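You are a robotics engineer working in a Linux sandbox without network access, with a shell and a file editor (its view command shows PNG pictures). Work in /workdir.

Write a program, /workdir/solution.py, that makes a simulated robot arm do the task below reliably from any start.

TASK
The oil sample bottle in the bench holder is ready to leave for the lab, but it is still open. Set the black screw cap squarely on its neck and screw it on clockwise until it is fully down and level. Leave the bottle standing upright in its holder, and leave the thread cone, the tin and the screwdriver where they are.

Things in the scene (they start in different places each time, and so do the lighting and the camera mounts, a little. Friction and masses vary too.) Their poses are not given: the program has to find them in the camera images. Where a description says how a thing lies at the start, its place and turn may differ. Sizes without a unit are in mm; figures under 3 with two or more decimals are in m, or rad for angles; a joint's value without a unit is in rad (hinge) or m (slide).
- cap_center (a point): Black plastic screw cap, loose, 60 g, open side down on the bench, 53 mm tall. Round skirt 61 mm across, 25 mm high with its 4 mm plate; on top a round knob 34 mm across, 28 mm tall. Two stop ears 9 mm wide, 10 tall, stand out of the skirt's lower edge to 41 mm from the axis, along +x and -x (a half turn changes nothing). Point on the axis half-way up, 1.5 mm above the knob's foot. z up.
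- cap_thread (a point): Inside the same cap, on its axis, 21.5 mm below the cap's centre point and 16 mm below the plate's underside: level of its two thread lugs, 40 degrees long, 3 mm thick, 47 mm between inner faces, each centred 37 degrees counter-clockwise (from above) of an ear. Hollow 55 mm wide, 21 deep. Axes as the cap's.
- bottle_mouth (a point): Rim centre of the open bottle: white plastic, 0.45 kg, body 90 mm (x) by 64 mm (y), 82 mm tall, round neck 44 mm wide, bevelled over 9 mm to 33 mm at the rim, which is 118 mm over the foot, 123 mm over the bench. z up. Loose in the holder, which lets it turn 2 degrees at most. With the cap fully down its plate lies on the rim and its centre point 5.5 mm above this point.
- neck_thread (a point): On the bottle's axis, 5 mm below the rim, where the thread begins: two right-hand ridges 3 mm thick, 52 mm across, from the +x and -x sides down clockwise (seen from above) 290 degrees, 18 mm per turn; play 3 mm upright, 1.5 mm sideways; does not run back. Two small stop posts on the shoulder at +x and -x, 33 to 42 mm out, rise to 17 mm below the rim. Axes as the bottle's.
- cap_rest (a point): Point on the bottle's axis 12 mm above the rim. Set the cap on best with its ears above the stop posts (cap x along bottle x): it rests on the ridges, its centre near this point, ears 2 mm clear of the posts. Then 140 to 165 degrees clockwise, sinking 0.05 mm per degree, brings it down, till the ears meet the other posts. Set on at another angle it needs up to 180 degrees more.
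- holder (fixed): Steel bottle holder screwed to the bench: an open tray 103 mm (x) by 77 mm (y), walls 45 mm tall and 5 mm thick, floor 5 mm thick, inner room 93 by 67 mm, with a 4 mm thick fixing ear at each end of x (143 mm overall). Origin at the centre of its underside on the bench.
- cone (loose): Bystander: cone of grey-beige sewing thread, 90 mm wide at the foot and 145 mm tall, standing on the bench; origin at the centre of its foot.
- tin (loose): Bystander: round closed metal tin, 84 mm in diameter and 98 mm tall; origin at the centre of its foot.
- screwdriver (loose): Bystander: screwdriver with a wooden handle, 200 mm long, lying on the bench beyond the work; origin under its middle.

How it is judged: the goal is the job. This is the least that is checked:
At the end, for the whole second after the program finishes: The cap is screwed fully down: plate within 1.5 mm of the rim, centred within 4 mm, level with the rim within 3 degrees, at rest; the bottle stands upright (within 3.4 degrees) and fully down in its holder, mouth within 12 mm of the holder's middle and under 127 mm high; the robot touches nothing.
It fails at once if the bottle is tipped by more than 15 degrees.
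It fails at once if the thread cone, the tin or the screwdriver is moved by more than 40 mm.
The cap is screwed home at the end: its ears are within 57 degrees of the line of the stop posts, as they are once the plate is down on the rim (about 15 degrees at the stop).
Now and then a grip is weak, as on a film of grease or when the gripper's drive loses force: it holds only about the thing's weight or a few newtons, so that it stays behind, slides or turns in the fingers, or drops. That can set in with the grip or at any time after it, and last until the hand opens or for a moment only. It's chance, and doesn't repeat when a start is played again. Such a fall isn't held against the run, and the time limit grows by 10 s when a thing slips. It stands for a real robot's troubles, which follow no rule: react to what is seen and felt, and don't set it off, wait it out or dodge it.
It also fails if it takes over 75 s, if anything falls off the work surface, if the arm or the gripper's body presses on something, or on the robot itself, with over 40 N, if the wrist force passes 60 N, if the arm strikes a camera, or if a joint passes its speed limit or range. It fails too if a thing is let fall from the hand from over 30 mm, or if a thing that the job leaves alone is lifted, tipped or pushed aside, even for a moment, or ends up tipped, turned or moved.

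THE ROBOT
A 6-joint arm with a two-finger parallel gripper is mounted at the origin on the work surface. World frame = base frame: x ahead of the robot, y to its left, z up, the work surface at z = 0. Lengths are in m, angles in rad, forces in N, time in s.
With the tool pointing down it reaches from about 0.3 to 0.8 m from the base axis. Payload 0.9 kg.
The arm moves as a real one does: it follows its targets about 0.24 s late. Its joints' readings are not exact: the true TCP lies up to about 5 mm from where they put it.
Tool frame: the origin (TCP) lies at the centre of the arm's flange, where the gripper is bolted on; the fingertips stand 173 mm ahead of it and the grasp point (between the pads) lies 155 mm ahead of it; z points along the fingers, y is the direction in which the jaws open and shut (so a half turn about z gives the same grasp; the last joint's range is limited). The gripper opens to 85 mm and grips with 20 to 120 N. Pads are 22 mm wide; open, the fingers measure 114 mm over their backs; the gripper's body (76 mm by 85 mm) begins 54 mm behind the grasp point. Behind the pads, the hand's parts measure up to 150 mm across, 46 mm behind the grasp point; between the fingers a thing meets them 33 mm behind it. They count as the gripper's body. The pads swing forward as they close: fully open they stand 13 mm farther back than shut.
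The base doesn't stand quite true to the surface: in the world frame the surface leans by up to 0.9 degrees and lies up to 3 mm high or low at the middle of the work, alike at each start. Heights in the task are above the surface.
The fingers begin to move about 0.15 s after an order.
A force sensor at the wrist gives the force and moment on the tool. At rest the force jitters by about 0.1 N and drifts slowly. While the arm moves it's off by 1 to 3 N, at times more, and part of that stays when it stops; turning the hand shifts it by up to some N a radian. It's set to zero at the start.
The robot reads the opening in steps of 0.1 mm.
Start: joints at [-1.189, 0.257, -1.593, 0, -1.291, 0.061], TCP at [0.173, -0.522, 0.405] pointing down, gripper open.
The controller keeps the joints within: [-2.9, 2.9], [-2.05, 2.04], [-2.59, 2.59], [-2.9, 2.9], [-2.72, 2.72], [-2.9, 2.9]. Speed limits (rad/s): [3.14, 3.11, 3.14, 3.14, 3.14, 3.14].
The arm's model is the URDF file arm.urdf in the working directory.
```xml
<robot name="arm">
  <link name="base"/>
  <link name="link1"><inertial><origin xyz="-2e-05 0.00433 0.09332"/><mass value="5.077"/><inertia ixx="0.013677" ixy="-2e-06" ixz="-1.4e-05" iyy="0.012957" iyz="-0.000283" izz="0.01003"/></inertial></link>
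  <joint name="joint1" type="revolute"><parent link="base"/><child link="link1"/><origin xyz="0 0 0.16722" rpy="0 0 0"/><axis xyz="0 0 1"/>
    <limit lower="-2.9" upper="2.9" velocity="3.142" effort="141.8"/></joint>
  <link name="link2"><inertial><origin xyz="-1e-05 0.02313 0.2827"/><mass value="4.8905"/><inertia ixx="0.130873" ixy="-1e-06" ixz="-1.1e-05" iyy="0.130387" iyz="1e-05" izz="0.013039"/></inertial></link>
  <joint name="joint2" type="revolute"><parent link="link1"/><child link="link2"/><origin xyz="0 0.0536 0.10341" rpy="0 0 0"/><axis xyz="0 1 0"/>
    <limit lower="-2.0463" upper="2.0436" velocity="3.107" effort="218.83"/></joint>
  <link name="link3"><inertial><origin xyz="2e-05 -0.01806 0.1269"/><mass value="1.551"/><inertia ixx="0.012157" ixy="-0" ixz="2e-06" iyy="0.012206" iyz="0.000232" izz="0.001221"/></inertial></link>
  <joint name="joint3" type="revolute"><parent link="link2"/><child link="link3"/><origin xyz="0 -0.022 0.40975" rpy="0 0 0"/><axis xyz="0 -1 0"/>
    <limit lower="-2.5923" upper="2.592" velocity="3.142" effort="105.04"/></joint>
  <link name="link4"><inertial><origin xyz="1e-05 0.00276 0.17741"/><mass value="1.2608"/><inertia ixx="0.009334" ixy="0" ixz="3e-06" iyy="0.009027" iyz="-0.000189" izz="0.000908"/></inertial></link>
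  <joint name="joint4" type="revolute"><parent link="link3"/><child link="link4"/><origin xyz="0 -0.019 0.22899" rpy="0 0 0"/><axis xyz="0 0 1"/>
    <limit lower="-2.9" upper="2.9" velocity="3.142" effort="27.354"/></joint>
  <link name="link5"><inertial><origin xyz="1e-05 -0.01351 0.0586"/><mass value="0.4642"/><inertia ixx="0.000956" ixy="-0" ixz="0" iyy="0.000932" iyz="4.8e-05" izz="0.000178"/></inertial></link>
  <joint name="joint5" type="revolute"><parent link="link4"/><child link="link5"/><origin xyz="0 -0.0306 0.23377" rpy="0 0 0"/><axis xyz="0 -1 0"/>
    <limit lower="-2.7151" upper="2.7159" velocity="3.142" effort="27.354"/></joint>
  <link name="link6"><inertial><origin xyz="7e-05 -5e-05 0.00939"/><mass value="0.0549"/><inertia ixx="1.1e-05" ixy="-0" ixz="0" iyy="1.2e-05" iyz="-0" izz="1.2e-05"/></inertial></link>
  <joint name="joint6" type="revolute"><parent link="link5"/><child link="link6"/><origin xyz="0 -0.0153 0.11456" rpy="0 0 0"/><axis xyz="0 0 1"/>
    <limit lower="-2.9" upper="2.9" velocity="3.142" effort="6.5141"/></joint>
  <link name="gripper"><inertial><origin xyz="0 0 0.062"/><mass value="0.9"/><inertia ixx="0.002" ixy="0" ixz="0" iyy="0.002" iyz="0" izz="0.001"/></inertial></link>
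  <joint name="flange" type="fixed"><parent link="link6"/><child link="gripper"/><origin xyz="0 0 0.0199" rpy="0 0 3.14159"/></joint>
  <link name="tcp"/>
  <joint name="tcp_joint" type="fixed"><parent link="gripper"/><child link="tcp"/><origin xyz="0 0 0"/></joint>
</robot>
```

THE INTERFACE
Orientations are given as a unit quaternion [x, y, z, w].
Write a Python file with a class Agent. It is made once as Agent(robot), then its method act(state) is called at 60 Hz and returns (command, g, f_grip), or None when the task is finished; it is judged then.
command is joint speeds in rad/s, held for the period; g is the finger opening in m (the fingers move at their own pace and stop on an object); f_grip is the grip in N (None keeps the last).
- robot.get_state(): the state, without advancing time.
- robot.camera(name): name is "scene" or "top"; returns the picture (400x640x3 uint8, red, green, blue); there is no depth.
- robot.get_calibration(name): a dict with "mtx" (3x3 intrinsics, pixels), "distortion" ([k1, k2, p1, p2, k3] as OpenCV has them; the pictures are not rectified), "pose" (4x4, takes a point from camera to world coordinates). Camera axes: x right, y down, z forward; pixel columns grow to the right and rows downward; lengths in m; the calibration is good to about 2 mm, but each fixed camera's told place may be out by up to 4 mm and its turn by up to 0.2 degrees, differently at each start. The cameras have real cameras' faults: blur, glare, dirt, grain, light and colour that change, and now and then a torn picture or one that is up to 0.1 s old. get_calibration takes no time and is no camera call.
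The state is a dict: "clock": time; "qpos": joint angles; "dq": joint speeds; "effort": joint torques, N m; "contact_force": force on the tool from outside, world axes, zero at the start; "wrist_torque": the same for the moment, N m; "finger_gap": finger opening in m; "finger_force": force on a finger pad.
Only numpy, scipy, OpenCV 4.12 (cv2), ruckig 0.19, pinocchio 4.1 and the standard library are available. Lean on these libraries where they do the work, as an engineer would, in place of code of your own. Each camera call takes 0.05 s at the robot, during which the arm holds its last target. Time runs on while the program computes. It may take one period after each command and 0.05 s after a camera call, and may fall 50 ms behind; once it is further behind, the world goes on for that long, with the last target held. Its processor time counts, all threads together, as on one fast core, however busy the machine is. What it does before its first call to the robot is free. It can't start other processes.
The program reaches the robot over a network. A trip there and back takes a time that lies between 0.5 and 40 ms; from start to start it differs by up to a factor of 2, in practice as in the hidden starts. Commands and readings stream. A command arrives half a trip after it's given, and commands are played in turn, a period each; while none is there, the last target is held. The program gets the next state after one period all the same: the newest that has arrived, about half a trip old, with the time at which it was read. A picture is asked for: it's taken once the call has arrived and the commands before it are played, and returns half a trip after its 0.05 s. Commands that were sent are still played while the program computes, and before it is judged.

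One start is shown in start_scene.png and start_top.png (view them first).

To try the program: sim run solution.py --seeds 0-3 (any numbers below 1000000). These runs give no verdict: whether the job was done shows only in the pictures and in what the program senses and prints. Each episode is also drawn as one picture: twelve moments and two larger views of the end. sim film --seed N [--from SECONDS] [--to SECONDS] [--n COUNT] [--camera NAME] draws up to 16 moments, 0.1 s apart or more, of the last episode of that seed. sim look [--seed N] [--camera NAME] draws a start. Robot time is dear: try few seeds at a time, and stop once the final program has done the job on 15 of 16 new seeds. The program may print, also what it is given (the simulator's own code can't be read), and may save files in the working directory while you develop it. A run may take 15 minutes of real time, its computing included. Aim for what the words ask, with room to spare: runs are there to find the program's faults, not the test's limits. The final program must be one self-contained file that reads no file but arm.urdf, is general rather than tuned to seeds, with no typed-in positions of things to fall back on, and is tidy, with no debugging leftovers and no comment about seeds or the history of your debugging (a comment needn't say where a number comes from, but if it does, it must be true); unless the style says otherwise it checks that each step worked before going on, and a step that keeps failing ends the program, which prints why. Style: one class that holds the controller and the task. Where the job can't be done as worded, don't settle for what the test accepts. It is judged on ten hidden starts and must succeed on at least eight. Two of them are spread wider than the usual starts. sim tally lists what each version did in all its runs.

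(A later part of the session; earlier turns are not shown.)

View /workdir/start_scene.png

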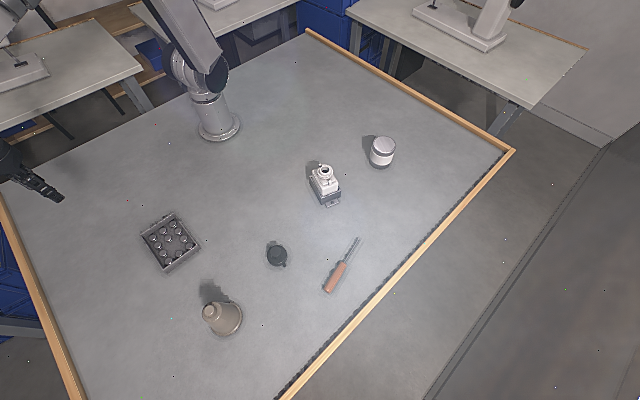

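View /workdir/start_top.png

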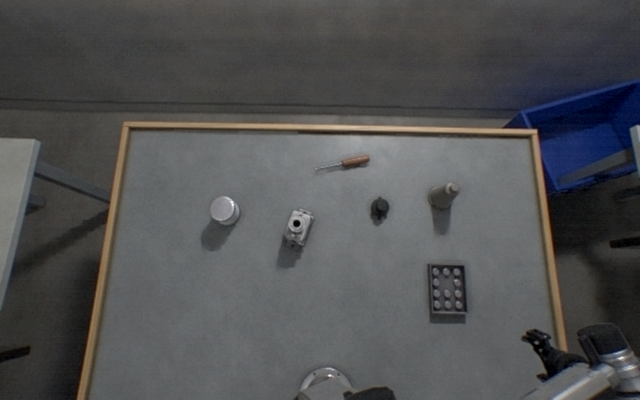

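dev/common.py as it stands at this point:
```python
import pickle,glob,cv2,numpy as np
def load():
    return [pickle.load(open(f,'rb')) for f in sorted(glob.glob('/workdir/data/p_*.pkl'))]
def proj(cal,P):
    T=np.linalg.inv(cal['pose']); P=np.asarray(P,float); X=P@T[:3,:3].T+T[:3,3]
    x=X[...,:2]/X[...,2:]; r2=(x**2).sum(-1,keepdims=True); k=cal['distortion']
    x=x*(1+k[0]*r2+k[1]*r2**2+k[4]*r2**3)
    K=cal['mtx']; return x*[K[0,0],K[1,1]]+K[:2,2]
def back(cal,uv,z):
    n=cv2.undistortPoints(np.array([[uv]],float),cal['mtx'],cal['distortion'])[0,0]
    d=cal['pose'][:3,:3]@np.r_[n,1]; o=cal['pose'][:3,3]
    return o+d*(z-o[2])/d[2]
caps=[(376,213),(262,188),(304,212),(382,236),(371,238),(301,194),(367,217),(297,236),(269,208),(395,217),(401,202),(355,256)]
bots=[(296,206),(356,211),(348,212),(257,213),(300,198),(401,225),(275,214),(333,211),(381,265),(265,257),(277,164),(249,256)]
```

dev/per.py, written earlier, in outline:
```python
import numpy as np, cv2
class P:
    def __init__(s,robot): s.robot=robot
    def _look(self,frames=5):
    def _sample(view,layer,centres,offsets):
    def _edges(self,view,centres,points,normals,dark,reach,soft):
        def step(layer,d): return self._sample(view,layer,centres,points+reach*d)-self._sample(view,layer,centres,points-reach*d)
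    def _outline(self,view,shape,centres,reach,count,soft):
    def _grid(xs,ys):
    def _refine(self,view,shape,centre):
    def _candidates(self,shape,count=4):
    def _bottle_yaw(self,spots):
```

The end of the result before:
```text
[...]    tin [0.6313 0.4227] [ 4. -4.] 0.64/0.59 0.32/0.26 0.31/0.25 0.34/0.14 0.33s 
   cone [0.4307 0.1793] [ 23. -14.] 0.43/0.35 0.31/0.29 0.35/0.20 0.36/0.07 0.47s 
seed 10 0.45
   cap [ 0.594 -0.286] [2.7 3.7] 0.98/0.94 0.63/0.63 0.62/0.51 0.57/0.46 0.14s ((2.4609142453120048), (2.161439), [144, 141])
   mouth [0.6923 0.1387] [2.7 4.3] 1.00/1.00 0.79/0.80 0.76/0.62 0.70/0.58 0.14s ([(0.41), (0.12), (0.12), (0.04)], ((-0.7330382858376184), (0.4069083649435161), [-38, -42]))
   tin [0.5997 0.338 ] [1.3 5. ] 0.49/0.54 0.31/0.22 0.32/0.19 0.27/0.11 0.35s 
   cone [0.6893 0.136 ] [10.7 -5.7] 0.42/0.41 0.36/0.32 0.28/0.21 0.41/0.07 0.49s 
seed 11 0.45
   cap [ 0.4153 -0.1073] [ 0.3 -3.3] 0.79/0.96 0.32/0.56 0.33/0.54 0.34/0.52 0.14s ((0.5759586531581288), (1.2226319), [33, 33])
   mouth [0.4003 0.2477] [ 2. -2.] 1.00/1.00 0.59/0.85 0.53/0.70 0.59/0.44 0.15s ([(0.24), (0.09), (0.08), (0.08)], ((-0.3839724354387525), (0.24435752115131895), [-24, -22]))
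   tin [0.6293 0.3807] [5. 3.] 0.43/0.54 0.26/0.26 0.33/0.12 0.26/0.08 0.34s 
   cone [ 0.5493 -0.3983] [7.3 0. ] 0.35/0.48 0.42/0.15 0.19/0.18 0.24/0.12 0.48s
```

```bash
cd /workdir/dev; cat > tc.py <<'E'
from common import *
import per
from per import *
from scipy.optimize import minimize
class R:
    def __init__(s,d): s.d=d; s.i=0
    def get_calibration(s,n): return s.d[n+'_cal']
    def camera(s,n): s.i+=1; return s.d[n][s.i%len(s.d[n])]
cones=[(431,211),(432,185),(442,192),(422,187),(435,209),(422,175),(417,201),(415,188),(447,209),(428,209),(428,187),(440,222)]
ps=[]
for d,uv in zip(load(),cones):
    p=P(R(d)); p._look(); c=back(d['top_cal'],uv,0.0)
    ps.append((p,[p._refine(v,'cone',c)[0] for v in p.views.values()],c))
for it in range(2):
  for k,(rs,zs) in {0:(np.arange(.038,.05,.001),np.arange(0,.02,.003)),1:(np.arange(.02,.032,.001),np.arange(.105,.136,.003)),2:(np.arange(.008,.018,.001),[.145])}.items():
    full=list(SHAPES['cone']); best=[]
    for r in rs:
        for z in zs:
            SHAPES['t']=[(r,z)+full[k][2:]]
            best.append((np.mean([p._outline(v,'t',c[None],.002,48,.3)[0] for p,cs,_ in ps for v,c in zip(p.views.values(),cs)]),r,z))
    b=max(best); print(k,np.round(b,4)); SHAPES['cone'][k]=(b[1],b[2])+full[k][2:]
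  ps=[(p,[p._refine(v,'cone',c)[0] for v in p.views.values()],c) for p,_,c in ps]
ims=[]
for p,cs,_ in ps:
    r=[]
    for v,c in zip(p.views.values(),cs):
        im=(np.exp(v['colour'])-25)[...,::-1].clip(0,255).astype(np.uint8).copy()
        def pr(X): h=X@v['project'][:,:3].T+v['project'][:,3]; return h[...,:2]/h[...,2:]
        u=pr(c+[0,0,.07]).astype(int); cr=cv2.resize(im[u[1]-60:u[1]+60,u[0]-60:u[0]+60],None,fx=2.5,fy=2.5)
        for rr,z,*_ in SHAPES['cone']:
            for a in np.arange(0,6.28,.3):
                q=(pr(c+[rr*np.cos(a),rr*np.sin(a),z])-u+60.5)*2.5; cv2.circle(cr,tuple(q.astype(int)),1,(0,0,255))
        r.append(cr)
    ims.append(np.hstack(r))
cv2.imwrite('/workdir/pics/t.png',np.vstack([np.hstack(ims[i:i+3]) for i in range(0,12,3)]))
E
python3 tc.py
```

View /workdir/pics/t.png

```text
0 [0.298 0.048 0.   ]
1 [0.2467 0.025  0.123 ]
2 [0.3325 0.014  0.145 ]
0 [0.3888 0.048  0.    ]
1 [0.3299 0.024  0.123 ]
2 [0.3218 0.013  0.145 ]
```

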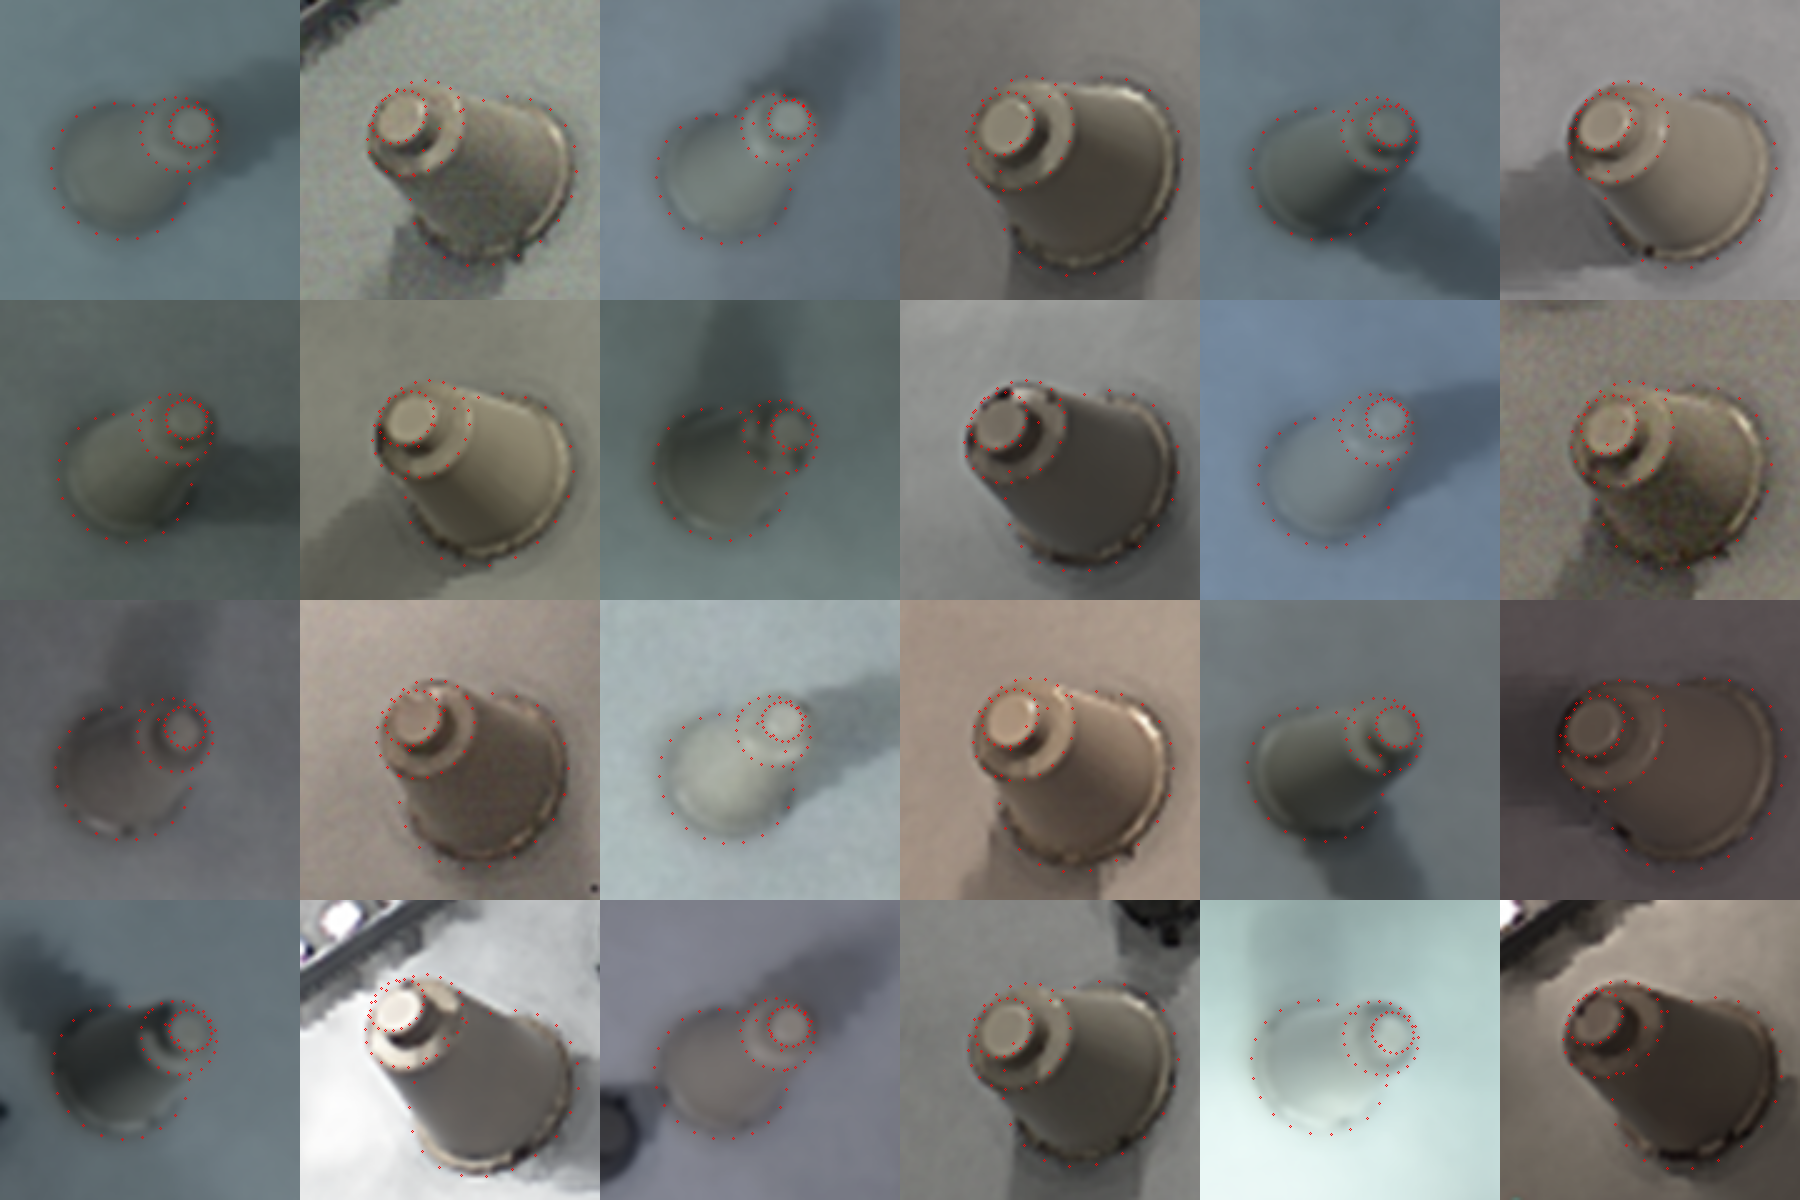

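```bash
cd /workdir/dev; cat > exp1_tail.py <<'E'

import pinocchio as pin, pickle, time
from ruckig import Ruckig, InputParameter, OutputParameter, Result, ControlInterface
DT=1/60
class Agent(P):
    def __init__(s,robot):
        s.robot=robot
        s.model=pin.buildModelFromUrdf("arm.urdf"); s.data=s.model.createData(); s.tcp=s.model.getFrameId("tcp")
        s.otg=Ruckig(4,DT); s.inp=InputParameter(4); s.out=OutputParameter(4)
        s.task=s.run(); s.q=None; s.g=0.085; s.f=40.; s.log=[]; s.tag=''
    def fk(s,q):
        pin.framesForwardKinematics(s.model,s.data,q); T=s.data.oMf[s.tcp]
        return T.translation+0.173*T.rotation[:,2],T.rotation.copy()
    def ik(s,goal,q):
        q=q.copy(); q[5]=goal[3]
        for _ in range(20):
            p,R=s.fk(q); z=R[:,2]
            e=np.r_[goal[:3]-p,np.cross(z,[0,0,-1])[:2]]
            if np.abs(e).max()<1e-7: break
            J=pin.computeFrameJacobian(s.model,s.data,q,s.tcp,pin.LOCAL_WORLD_ALIGNED)
            Jp=J[:3]-pin.skew(0.173*z)@J[3:]
            q[:5]+=np.clip(np.linalg.solve(np.vstack([Jp,J[3:5]])[:,:5],e),-.3,.3)
        return q
    def act(s,st):
        s.st=st
        if s.q is None:
            s.q=st['qpos'].copy(); s.pose=np.r_[s.fk(s.q)[0],s.q[5]]
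            s.inp.current_position=s.pose.tolist(); s.inp.target_position=s.pose.tolist(); s.lim(.3)
        s.tip,s.R=s.fk(st['qpos'])
        try: next(s.task)
        except StopIteration:
            pickle.dump(s.log,open('/workdir/data/log_%d.pkl'%(time.time()*1000),'wb')); return None
        s.done=s.otg.update(s.inp,s.out)==Result.Finished; s.out.pass_to_input(s.inp)
        s.pose=np.array(s.out.new_position)
        dq=np.clip((s.ik(s.pose,s.q)-s.q)/DT,-2.6,2.6); s.q=s.q+dq*DT
        s.log.append(dict(st,tag=s.tag,pose=s.pose,tip=s.tip,R=s.R,g=s.g,qc=s.q))
        return dq,s.g,s.f
    def lim(s,v,w=1.8):
        s.inp.max_velocity=[v,v,v,w]; s.inp.max_acceleration=[1,1,1,6]; s.inp.max_jerk=[6,6,6,40]
    def move(s,x=None,y=None,z=None,r=None,v=.3,w=1.8):
        s.inp.target_position=[b if a is None else a for a,b in zip((x,y,z,r),s.pose)]; s.lim(v,w)
        yield
        while not s.done: yield
    def wait(s,t):
        for _ in range(int(t*60)): yield
    def touch(s,z,v=0.008,th=3):
        f0=s.st['contact_force'][2]
        for _ in s.move(z=z,v=v):
            if s.st['contact_force'][2]-f0>th:
                zc=s.tip[2]; print(s.tag,'touch',zc,s.pose[2])
                yield from s.move(z=zc,v=.03); return zc
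            yield
        print(s.tag,'no touch'); return z
    def run(s):
        s._look()
        cap=max(s._candidates('cap'),key=lambda c:c[0][1]+c[1][1]); cap=[c[0] for c in cap]
        bot=max(s._candidates('mouth'),key=lambda c:c[0][1]+c[1][1]); bot=[c[0] for c in bot]
        cy,by=s._cap_yaw(cap)[0],s._bottle_yaw(bot)[0]
        print(cap,bot,cy,by)
        c,b=np.mean(cap,0),np.mean(bot,0)
        s.tag='tobottle'; s.g=0.018
        yield from s.move(b[0],b[1],0.18); yield from s.move(z=0.135); yield from s.wait(.8)
        s.tag='rim'; rim=yield from s.touch(0.11); yield from s.wait(1)
        s.tag='tocap'; yield from s.move(z=0.17); s.g=0.065
        yield from s.move(c[0],c[1],r=0.); yield from s.move(z=0.034); yield from s.wait(.5)
        s.tag='close1'; s.g=0.02; s.f=20.; yield from s.wait(1.2); s.g=0.06; yield from s.wait(.6)
        s.tag='turn'; yield from s.move(r=-1.57); yield from s.wait(.4)
        s.tag='close2'; s.g=0.02; yield from s.wait(1.2); s.g=0.04; yield from s.wait(.6)
        s.tag='plate'; pl=yield from s.touch(0.012); yield from s.wait(.6)
        yield from s.move(z=pl+.002); yield from s.wait(.4)
        s.tag='grip'; s.g=0.0; s.f=60.; yield from s.wait(1)
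        rel=cy-np.arctan2(s.R[1,0],s.R[0,0])
        s.tag='lift'; yield from s.move(z=0.18); yield from s.wait(.5)
        R=s.fk(s.ik(np.r_[b[:2],.17,0],s.q))[1]
        r=np.arctan2(R[1,0],R[0,0])+rel-by-0.45
        r=(r+2.8)%np.pi-2.8
        print('roll',r)
        s.tag='carry'; yield from s.move(b[0],b[1],r=r); yield from s.move(z=rim+0.03); yield from s.wait(.8)
        for k,(dx,dy) in enumerate([(.007,0),(0,.007),(-.007,0),(0,-.007),(0,0)]):
            s.tag='ins%d'%k
            yield from s.move(b[0]+dx,b[1]+dy); yield from s.wait(.6)
            z=yield from s.touch(rim+0.008); print('depth',(rim+.027-z)*1e3)
            yield from s.wait(1)
            yield from s.move(z=rim+.028,v=.05)
E
cat per.py exp1_tail.py > exp1.py; cd ..; sim run dev/exp1.py --seeds 0; ls data pics
```

```text
seed 0: ran (47.09 s, 0.05 s of it while the program computed)
  peaks (forces smoothed over 0.04 s; joint_speed as a share of its limit): {'wrist_N': 21.73, 'joint_speed': 0.54}
  printed:
    [array([ 0.56366667, -0.18733333,  0.        ]), array([ 0.55766667, -0.188     ,  0.        ])] [array([0.57533333, 0.08033333, 0.        ]), array([0.56866667, 0.08      , 0.        ])] 1.8849555921538759 -0.7330382858376184
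    rim touch 0.1202244630029426 0.11782545203066945
    plate touch 0.018710055429191547 0.01629211869733621
    roll -2.0798869578271812
    ins0 touch 0.1418238706223058 0.1393165817002787
    depth 5.400592380636782
    ins1 touch 0.1404911259528271 0.13784991503361202
    depth 6.733337050115501
    ins2 touch 0.1403456769230178 0.13771658170027867
    depth 6.878786079924787
    ins3 touch 0.14060011159228858 0.13798324836694537
    depth 6.624351410654011
    ins4 touch 0.13706263942325742 0.13451658170027872
    depth 10.161823579685175
seed 0 drawn, picture: /workdir/pics/film_13_0.png
1 run
data:
log_1799221208955.pkl
p_1799220736188.pkl
p_1799220736255.pkl
p_1799220761524.pkl
p_1799220762470.pkl
p_1799220762816.pkl
p_1799220762839.pkl
p_1799220782355.pkl
p_1799220782790.pkl
p_1799220782855.pkl
p_1799220783084.pkl
p_1799220797633.pkl
p_1799220798074.pkl

pics:
all_scene.png
all_top.png
film_13_0.png
t.png
t2.png
z_bot.png
z_cap.png
```

View /workdir/pics/film_13_0.png

```bash
cd /workdir/dev; cat > plot.py <<'E'
import pickle,glob,sys,cv2,numpy as np
def getlog(i=-1):
    L=pickle.load(open(sorted(glob.glob('/workdir/data/log_*.pkl'))[i],'rb'))
    if isinstance(L,dict): L=L['log']
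    return {k:np.array([l[k] for l in L]) for k in L[0]}
def plot(D,t0,t1,panels,out='/workdir/pics/t.png',W=1800,H=200):
    m=(D['clock']>=t0)&(D['clock']<=t1); t=D['clock'][m]; t0,t1=t[0],t[-1]; ims=[]
    cols=[(0,0,220),(0,150,0),(220,0,0),(0,0,0),(200,0,200),(0,180,180)]
    X=lambda t:60+(t-t0)/(t1-t0)*(W-70)
    for name,y in panels:
        y=y[m].reshape(len(t),-1); lo,hi=y.min(),y.max()+1e-9; im=np.full((H,W,3),255,np.uint8)
        Y=lambda y:H-15-(y-lo)/(hi-lo)*(H-30)
        st=10**np.floor(np.log10((hi-lo)/2.5)); st*=1 if (hi-lo)/st<8 else 2 if (hi-lo)/st<16 else 5
        for v in np.arange(np.ceil(lo/st)*st,hi,st):
            cv2.line(im,(60,int(Y(v))),(W,int(Y(v))),(225,)*3); cv2.putText(im,'%.4g'%round(v,8),(2,int(Y(v))+4),0,.4,(0,0,0))
        for v in np.arange(np.ceil(t0),t1,1):
            cv2.line(im,(int(X(v)),0),(int(X(v)),H),(235,)*3); cv2.putText(im,'%d'%v,(int(X(v)),H-2),0,.35,(0,0,0))
        if not ims:
            tg=D['tag'][m]
            for j,i in enumerate(np.flatnonzero(np.r_[True,tg[1:]!=tg[:-1]])):
                cv2.line(im,(int(X(t[i])),0),(int(X(t[i])),H),(150,)*3); cv2.putText(im,tg[i],(int(X(t[i])),25+12*(j%4)),0,.4,(0,0,0))
        for j in range(y.shape[1]): cv2.polylines(im,[np.c_[X(t),Y(y[:,j])].astype(np.int32)],False,cols[j],1,cv2.LINE_AA)
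        cv2.putText(im,name,(70,12),0,.5,(0,0,0)); ims.append(im)
    cv2.imwrite(out,np.vstack(ims))
if __name__=='__main__':
    D=getlog(int(sys.argv[1])); 
    plot(D,float(sys.argv[2]),float(sys.argv[3]),[('z',np.c_[D['tip'][:,2],D['pose'][:,2]]*1e3),('err',((D['tip']-D['pose'][:,:3])*1e3).clip(-4,4)),('F',D['contact_force']),('M',D['wrist_torque'][:,:2]),('Mz',D['wrist_torque'][:,2]),('gap',np.c_[D['finger_gap'],D['g']]*1e3),('ff',D['finger_force']),('q6',np.degrees(D['qpos'][:,5]))])
E
python3 plot.py -1 0 99
```

View /workdir/pics/t.png

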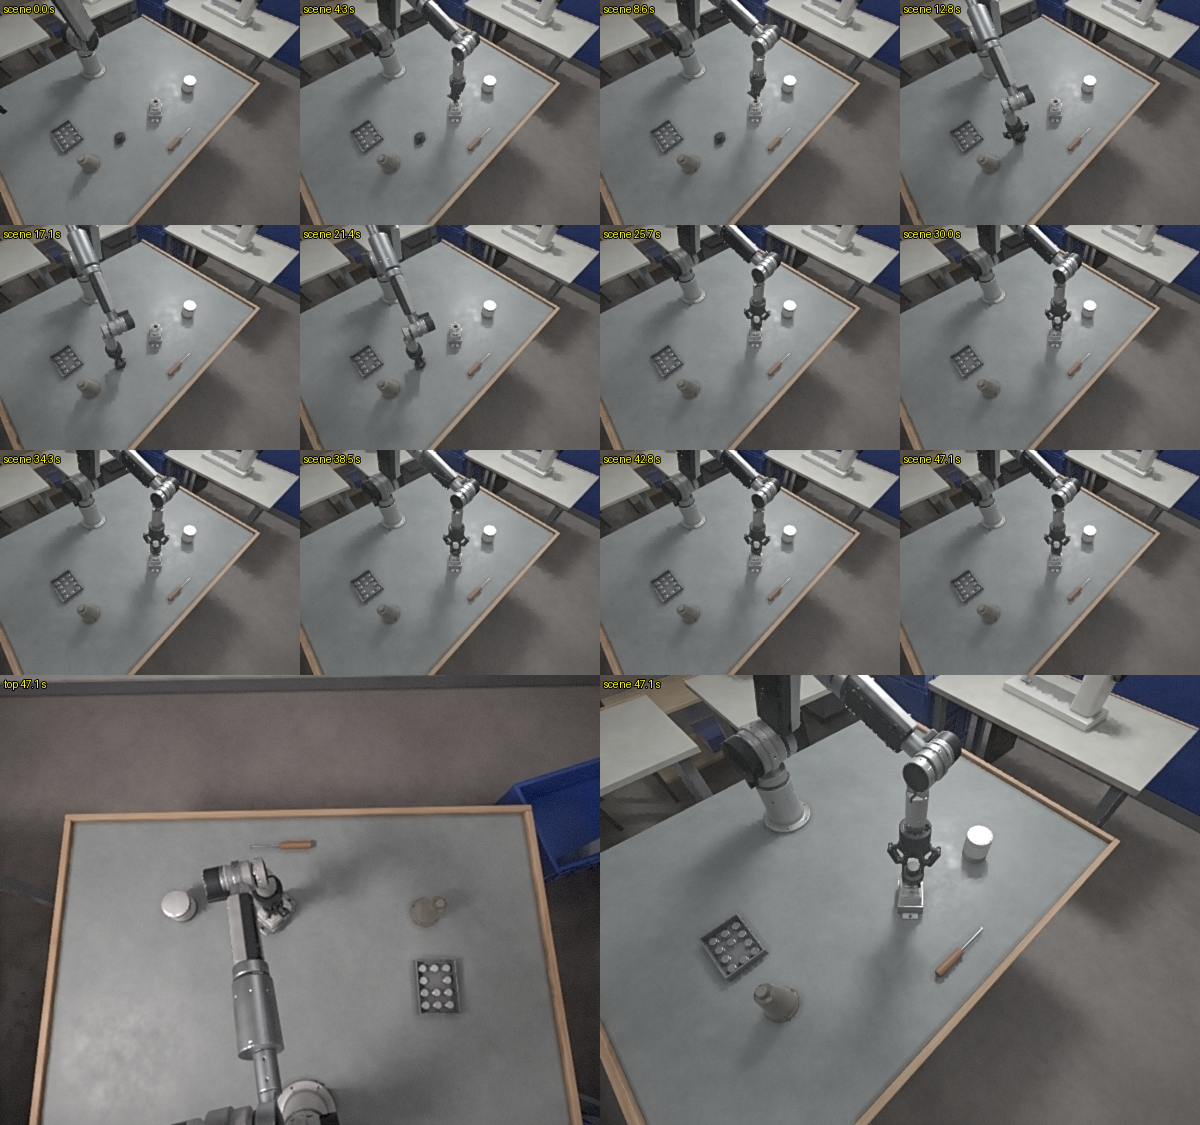

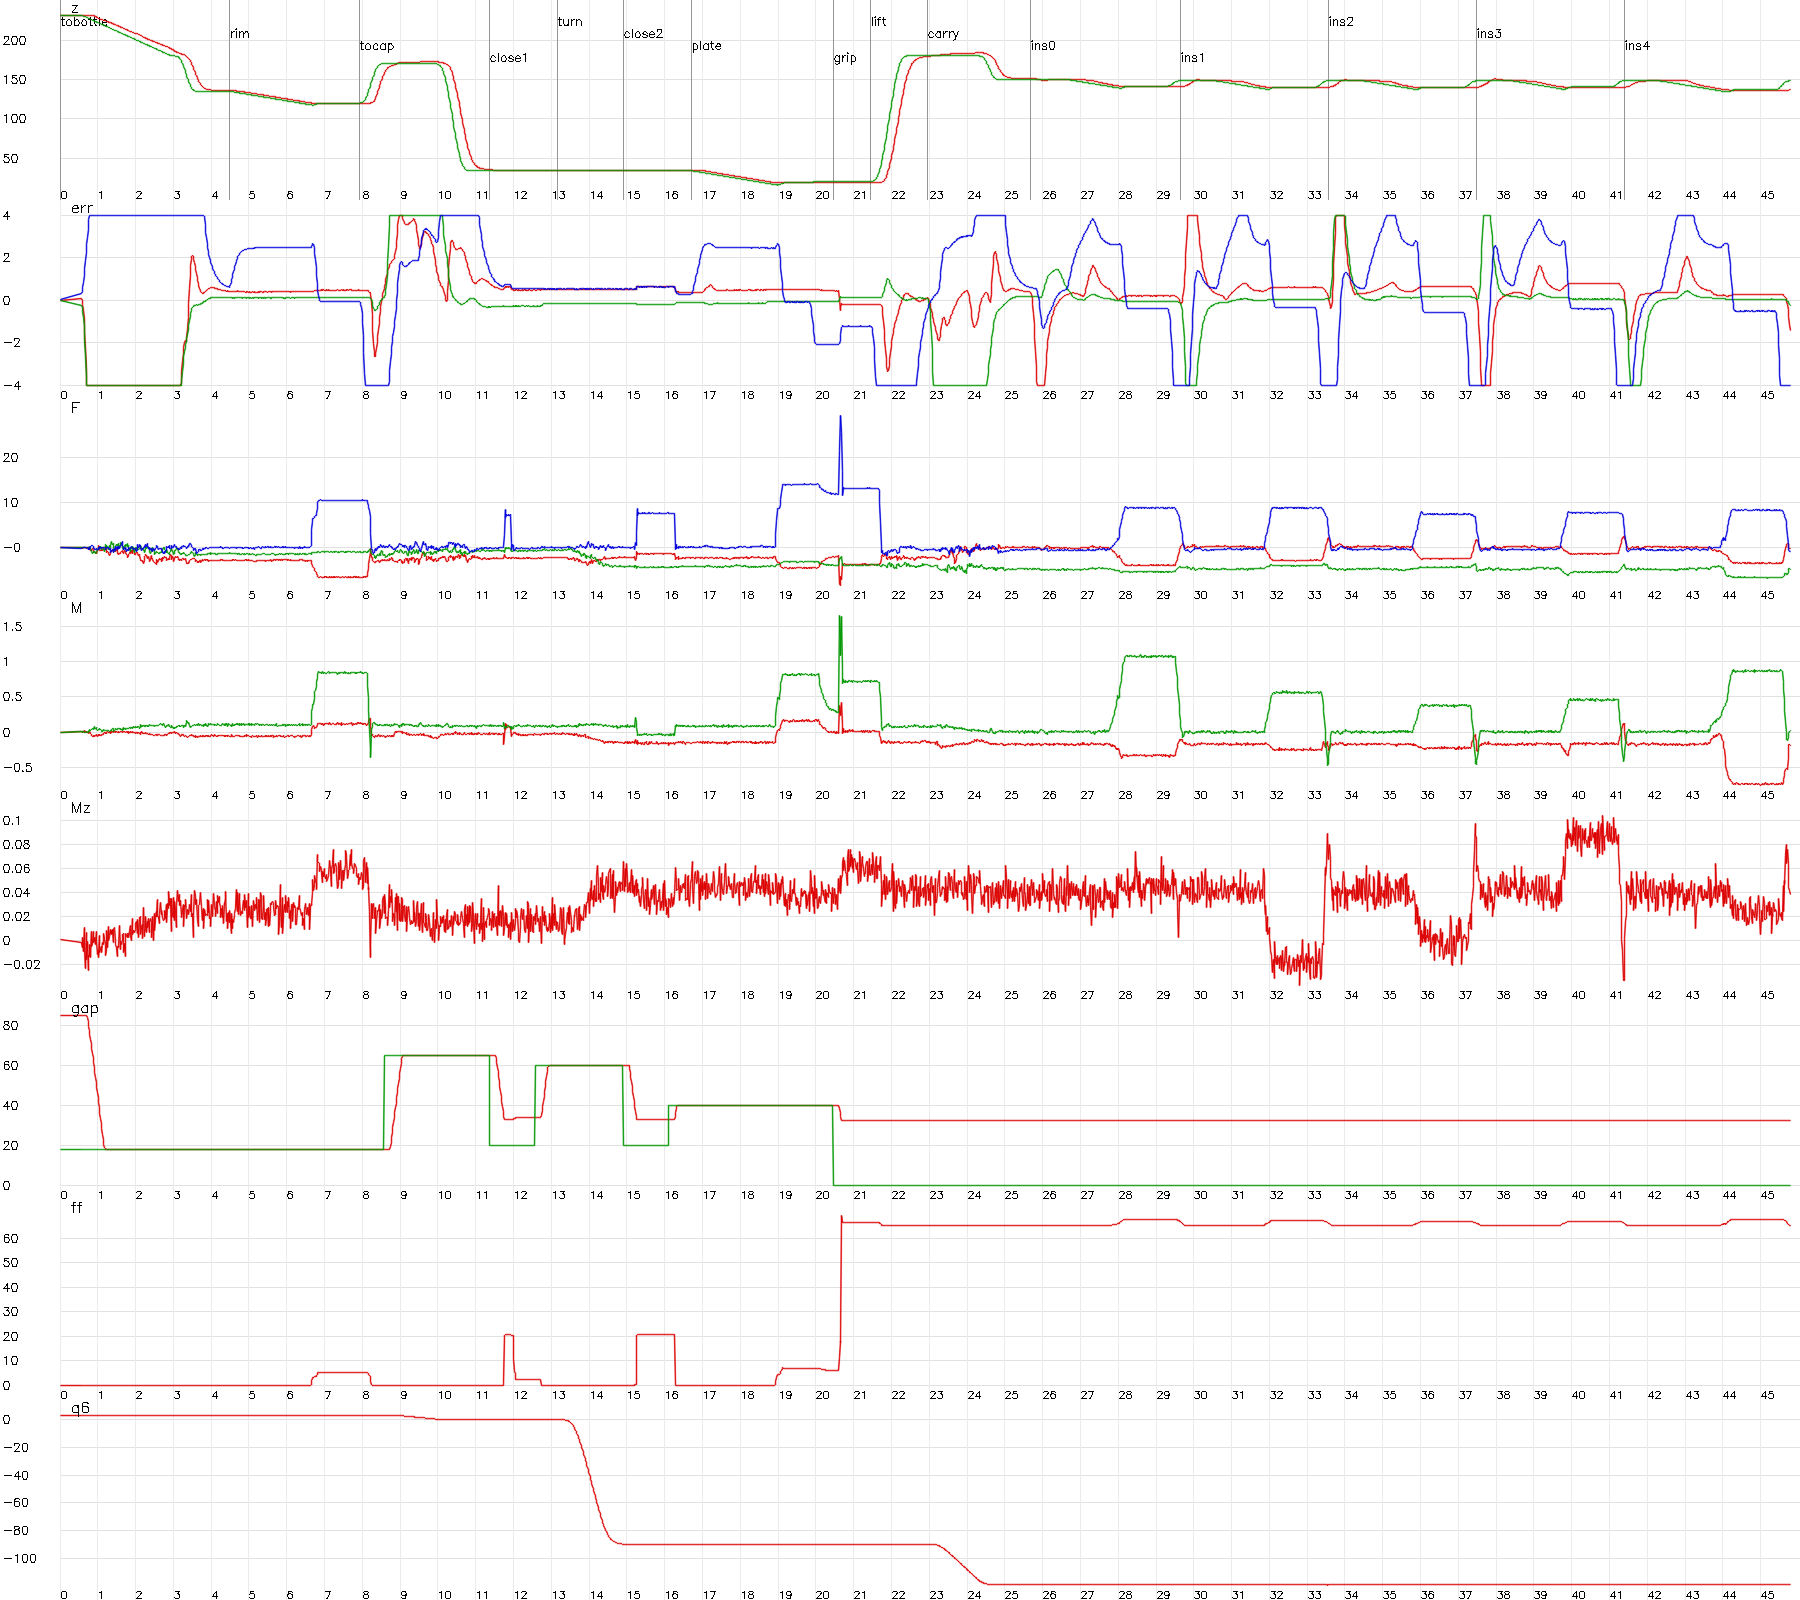

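```bash
cd /workdir/dev; cat > a1.py <<'E'
from plot import *
np.set_printoptions(precision=2,suppress=True,linewidth=200)
D=getlog()
F,M,t=D['contact_force'],D['wrist_torque'],D['clock']
for tag,L in [('rim',.173)]+[('ins%d'%k,.198) for k in range(5)]:
    i=np.flatnonzero(D['tag']==tag); 
    j=i[(F[i,2]>3)&(np.arange(len(i))>(40 if tag!='rim' else 0))][0]
    b=slice(j-50,j-30); F0,M0=F[b].mean(0),M[b].mean(0)
    print(tag,'tip',D['tip'][j]*1e3)
    for k in list(range(j-24,j+16,4))+[j+30,j+50]:
        f=F[k-2:k+2].mean(0)-F0; m=M[k-2:k+2].mean(0)-M0
        rx=(-L*f[0]-m[1])/f[2]; ry=(m[0]-L*f[1])/f[2]
        print('   %.2f'%t[k],(D['tip'][k]-D['tip'][j])*1e3,f,m,'r=',np.array([rx,ry])*1e3 if f[2]>1 else '')
plot(D,39,45.5,[('z',np.c_[D['tip'][:,2],D['pose'][:,2]]*1e3),('err',((D['tip']-D['pose'][:,:3])*1e3).clip(-4,4)),('F',D['contact_force']),('M',D['wrist_torque'][:,:2])])
E
python3 a1.py
```

View /workdir/pics/t.png

```text
rim tip [572.41  80.27 120.22]
   6.26 [-0.02 -0.01  3.15] [-0.14 -0.05 -0.08] [-0.    0.   -0.01] r= 
   6.33 [-0.02 -0.01  2.61] [-0.12 -0.09 -0.04] [0. 0. 0.] r= 
   6.39 [-0.02 -0.01  2.07] [ 0.05  0.01 -0.08] [-0.01 -0.   -0.  ] r= 
   6.46 [-0.02 -0.    1.54] [-0.12  0.05 -0.06] [ 0.01  0.01 -0.01] r= 
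   6.53 [-0.03 -0.01  0.99] [-0.21 -0.07 -0.02] [0. 0. 0.] r= 
   6.59 [-0.01 -0.01  0.47] [-0.17 -0.05 -0.06] [ 0.01  0.01 -0.  ] r= 
   6.66 [0. 0. 0.] [-0.6   0.15  2.53] [0.06 0.11 0.01] r= [-3.43 13.49]
   6.72 [ 0.02 -0.   -0.03] [-1.83  0.34  6.6 ] [0.13 0.36 0.02] r= [-6.73 10.96]
   6.79 [ 0.05  0.02 -0.04] [-2.95  0.26  7.59] [0.13 0.58 0.03] r= [-9.41 11.66]
   6.86 [ 0.06  0.02 -0.07] [-3.83  0.41 10.31] [0.18 0.74 0.04] r= [-7.44 10.28]
   7.16 [ 0.06  0.02 -0.07] [-3.83  0.42 10.42] [0.18 0.74 0.03] r= [-7.63  9.97]
   7.49 [ 0.07  0.01 -0.07] [-3.85  0.44 10.42] [0.17 0.74 0.03] r= [-6.96  9.11]
ins0 tip [579.05  80.13 141.72]
   27.64 [0.58 0.11 3.3 ] [-0.14  0.02  0.14] [-0.01  0.01  0.  ] r= 
   27.71 [0.51 0.1  2.69] [-0.19  0.01 -0.03] [0.   0.01 0.01] r= 
   27.77 [0.44 0.09 2.1 ] [-0.27 -0.06  0.16] [0.   0.03 0.  ] r= 
   27.84 [0.31 0.07 1.53] [-0.68 -0.18  0.67] [-0.02  0.13 -0.01] r= 
   27.91 [0.15 0.03 1.  ] [-1.19 -0.36  1.28] [-0.03  0.27 -0.  ] r= [-24.15  29.71]
   27.98 [0.01 0.01 0.47] [-2.   -0.42  2.04] [-0.07  0.45  0.01] r= [-26.34   6.62]
   28.04 [0. 0. 0.] [-2.21 -0.6   3.78] [-0.11  0.55  0.01] r= [-30.6    1.09]
   28.11 [ 0.09  0.   -0.16] [-3.13 -0.82  6.85] [-0.19  0.83  0.01] r= [-30.36  -4.37]
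   28.18 [ 0.12 -0.04 -0.28] [-3.85 -0.71  8.92] [-0.16  1.02  0.01] r= [-29.07  -2.63]
   28.24 [ 0.13 -0.03 -0.3 ] [-4.04 -0.67  9.25] [-0.17  1.07  0.01] r= [-29.6   -3.84]
   28.54 [ 0.14 -0.04 -0.31] [-4.03 -0.72  9.26] [-0.16  1.07  0.01] r= [-29.43  -2.21]
   28.88 [ 0.14 -0.04 -0.29] [-3.96 -0.67  9.29] [-0.17  1.07  0.01] r= [-30.55  -4.12]
ins1 tip [572.48  87.17 140.45]
   31.54 [ 0.03 -0.01  3.49] [-0.15  0.06  0.08] [-0.    0.01  0.  ] r= 
   31.61 [-0.03 -0.01  2.7 ] [-0.23  0.04  0.07] [ 0.    0.01 -0.  ] r= 
   31.68 [-0.05 -0.01  2.01] [-0.16  0.13 -0.01] [-0.   -0.01 -0.  ] r= 
   31.74 [-0.06 -0.01  1.39] [-0.21  0.16  0.05] [-0.  0.  0.] r= 
   31.81 [-0.06 -0.01  0.81] [-0.04  0.14  0.08] [ 0.  0. -0.] r= 
   31.88 [-0.05 -0.02  0.26] [-0.27  0.21  0.95] [0.   0.03 0.  ] r= 
   31.94 [0. 0. 0.] [-1.11  0.46  3.57] [ 0.    0.18 -0.03] r= [  9.92 -24.76]
   32.01 [ 0.06  0.   -0.17] [-2.12  0.68  6.29] [-0.02  0.36 -0.04] r= [  9.   -24.74]
   32.08 [ 0.1   0.02 -0.29] [-2.87  0.86  8.8 ] [-0.06  0.51 -0.06] r= [  6.08 -25.97]
   32.14 [ 0.12  0.02 -0.31] [-3.1   0.77  9.19] [-0.08  0.56 -0.06] r= [  6.32 -25.37]
   32.44 [ 0.12  0.02 -0.31] [-3.09  0.76  9.18] [-0.08  0.57 -0.05] r= [  4.65 -24.94]
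   32.77 [ 0.12  0.03 -0.31] [-3.11  0.74  9.22] [-0.08  0.56 -0.06] r= [  5.59 -24.33]
ins2 tip [565.49  80.29 140.29]
   35.48 [-0.01 -0.01  3.4 ] [-0.26 -0.18 -0.13] [-0.    0.    0.01] r= 
   35.54 [-0.05 -0.02  2.64] [-0.08 -0.22  0.03] [-0.    0.01  0.01] r= 
   35.61 [-0.07 -0.02  1.98] [-0.07 -0.2  -0.01] [-0.    0.    0.01] r= 
   35.67 [-0.08 -0.02  1.38] [ 0.04 -0.07 -0.09] [ 0.01 -0.   -0.  ] r= 
   35.74 [-0.1  -0.03  0.79] [-0.08  0.01 -0.12] [-0.    0.   -0.01] r= 
   35.81 [-0.07 -0.02  0.28] [-0.35  0.16  1.02] [-0.01  0.02 -0.  ] r= [ 43.81 -40.13]
   35.88 [0. 0. 0.] [-1.24  0.16  3.23] [-0.02  0.13 -0.01] r= [ 34.58 -15.17]
   35.94 [ 0.07  0.02 -0.25] [-2.    0.26  5.41] [-0.04  0.26 -0.03] r= [ 25.58 -15.87]
   36.01 [ 0.13  0.02 -0.47] [-2.65  0.38  7.7 ] [-0.04  0.36 -0.03] r= [ 20.84 -15.38]
   36.08 [ 0.16  0.03 -0.53] [-2.71  0.43  7.84] [-0.07  0.38 -0.04] r= [ 20.36 -19.13]
   36.38 [ 0.16  0.04 -0.53] [-2.59  0.42  7.76] [-0.06  0.37 -0.04] r= [ 18.28 -18.15]
   36.71 [ 0.15  0.04 -0.54] [-2.62  0.46  7.73] [-0.05  0.37 -0.04] r= [ 19.01 -18.46]
ins3 tip [572.55  73.28 140.57]
   39.38 [0.2  0.04 3.23] [-0.1   0.01  0.11] [0.01 0.   0.  ] r= 
   39.44 [0.08 0.03 2.57] [-0.05 -0.18  0.15] [-0.    0.   -0.01] r= 
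   39.51 [-0.    0.    1.95] [-0.15 -0.12  0.06] [ 0.   -0.   -0.01] r= 
   39.58 [-0.05  0.    1.37] [ 0.04 -0.12  0.01] [ 0.    0.01 -0.01] r= 
   39.64 [-0.1  -0.01  0.79] [0.14 0.06 0.15] [ 0. -0. -0.] r= 
   39.71 [-0.1  -0.01  0.24] [ 0.06 -0.24  0.97] [-0.    0.01 -0.  ] r= 
   39.77 [0. 0. 0.] [-0.42 -0.82  3.52] [-0.06  0.13  0.02] r= [-13.66  29.43]
   39.84 [ 0.11  0.01 -0.18] [-0.85 -1.27  5.78] [-0.12  0.28  0.03] r= [-18.92  22.9 ]
   39.91 [ 0.2   0.   -0.35] [-1.19 -1.6   8.07] [-0.14  0.39  0.05] r= [-19.    21.37]
   39.98 [ 0.23 -0.06 -0.39] [-1.43 -1.02  8.18] [-0.02  0.45  0.04] r= [-20.64  21.69]
   40.27 [ 0.24 -0.07 -0.39] [-1.46 -0.9   8.14] [0.   0.45 0.04] r= [-19.94  22.13]
   40.61 [ 0.23 -0.06 -0.39] [-1.41 -0.92  8.1 ] [0.   0.44 0.05] r= [-20.26  22.62]
ins4 tip [572.16  80.19 136.97]
   43.71 [0.19 0.07 3.07] [-0.39  0.31  0.3 ] [0.07 0.09 0.  ] r= 
   43.77 [0.11 0.06 2.46] [-0.67  0.43  0.43] [0.1  0.13 0.  ] r= 
   43.84 [0.07 0.06 1.89] [-0.78  0.46  0.41] [0.12 0.16 0.01] r= 
   43.91 [0.05 0.06 1.34] [-0.82  0.48  0.48] [0.14 0.19 0.01] r= 
   43.98 [0.06 0.05 0.85] [-1.13  0.33  1.49] [0.1  0.25 0.01] r= [-17.53  23.45]
   44.04 [0.07 0.05 0.47] [-1.42 -0.38  2.29] [-0.07  0.35  0.  ] r= [-29.21   1.56]
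   44.11 [0. 0. 0.] [-1.83 -1.58  3.86] [-0.37  0.45  0.01] r= [-21.36 -15.92]
   44.17 [ 0.04  0.   -0.23] [-2.62 -1.66  6.66] [-0.48  0.66  0.  ] r= [-21.62 -22.91]
   44.24 [ 0.08  0.01 -0.39] [-3.26 -1.85  8.64] [-0.54  0.83 -0.01] r= [-21.54 -19.73]
   44.31 [ 0.09  0.02 -0.42] [-3.43 -1.92  8.85] [-0.57  0.86 -0.01] r= [-20.78 -21.2 ]
   44.61 [ 0.09  0.01 -0.42] [-3.45 -1.94  8.81] [-0.56  0.86 -0.01] r= [-19.95 -20.23]
   44.94 [ 0.09  0.02 -0.42] [-3.47 -1.95  8.78] [-0.57  0.86 -0.01] r= [-19.46 -20.95]
```

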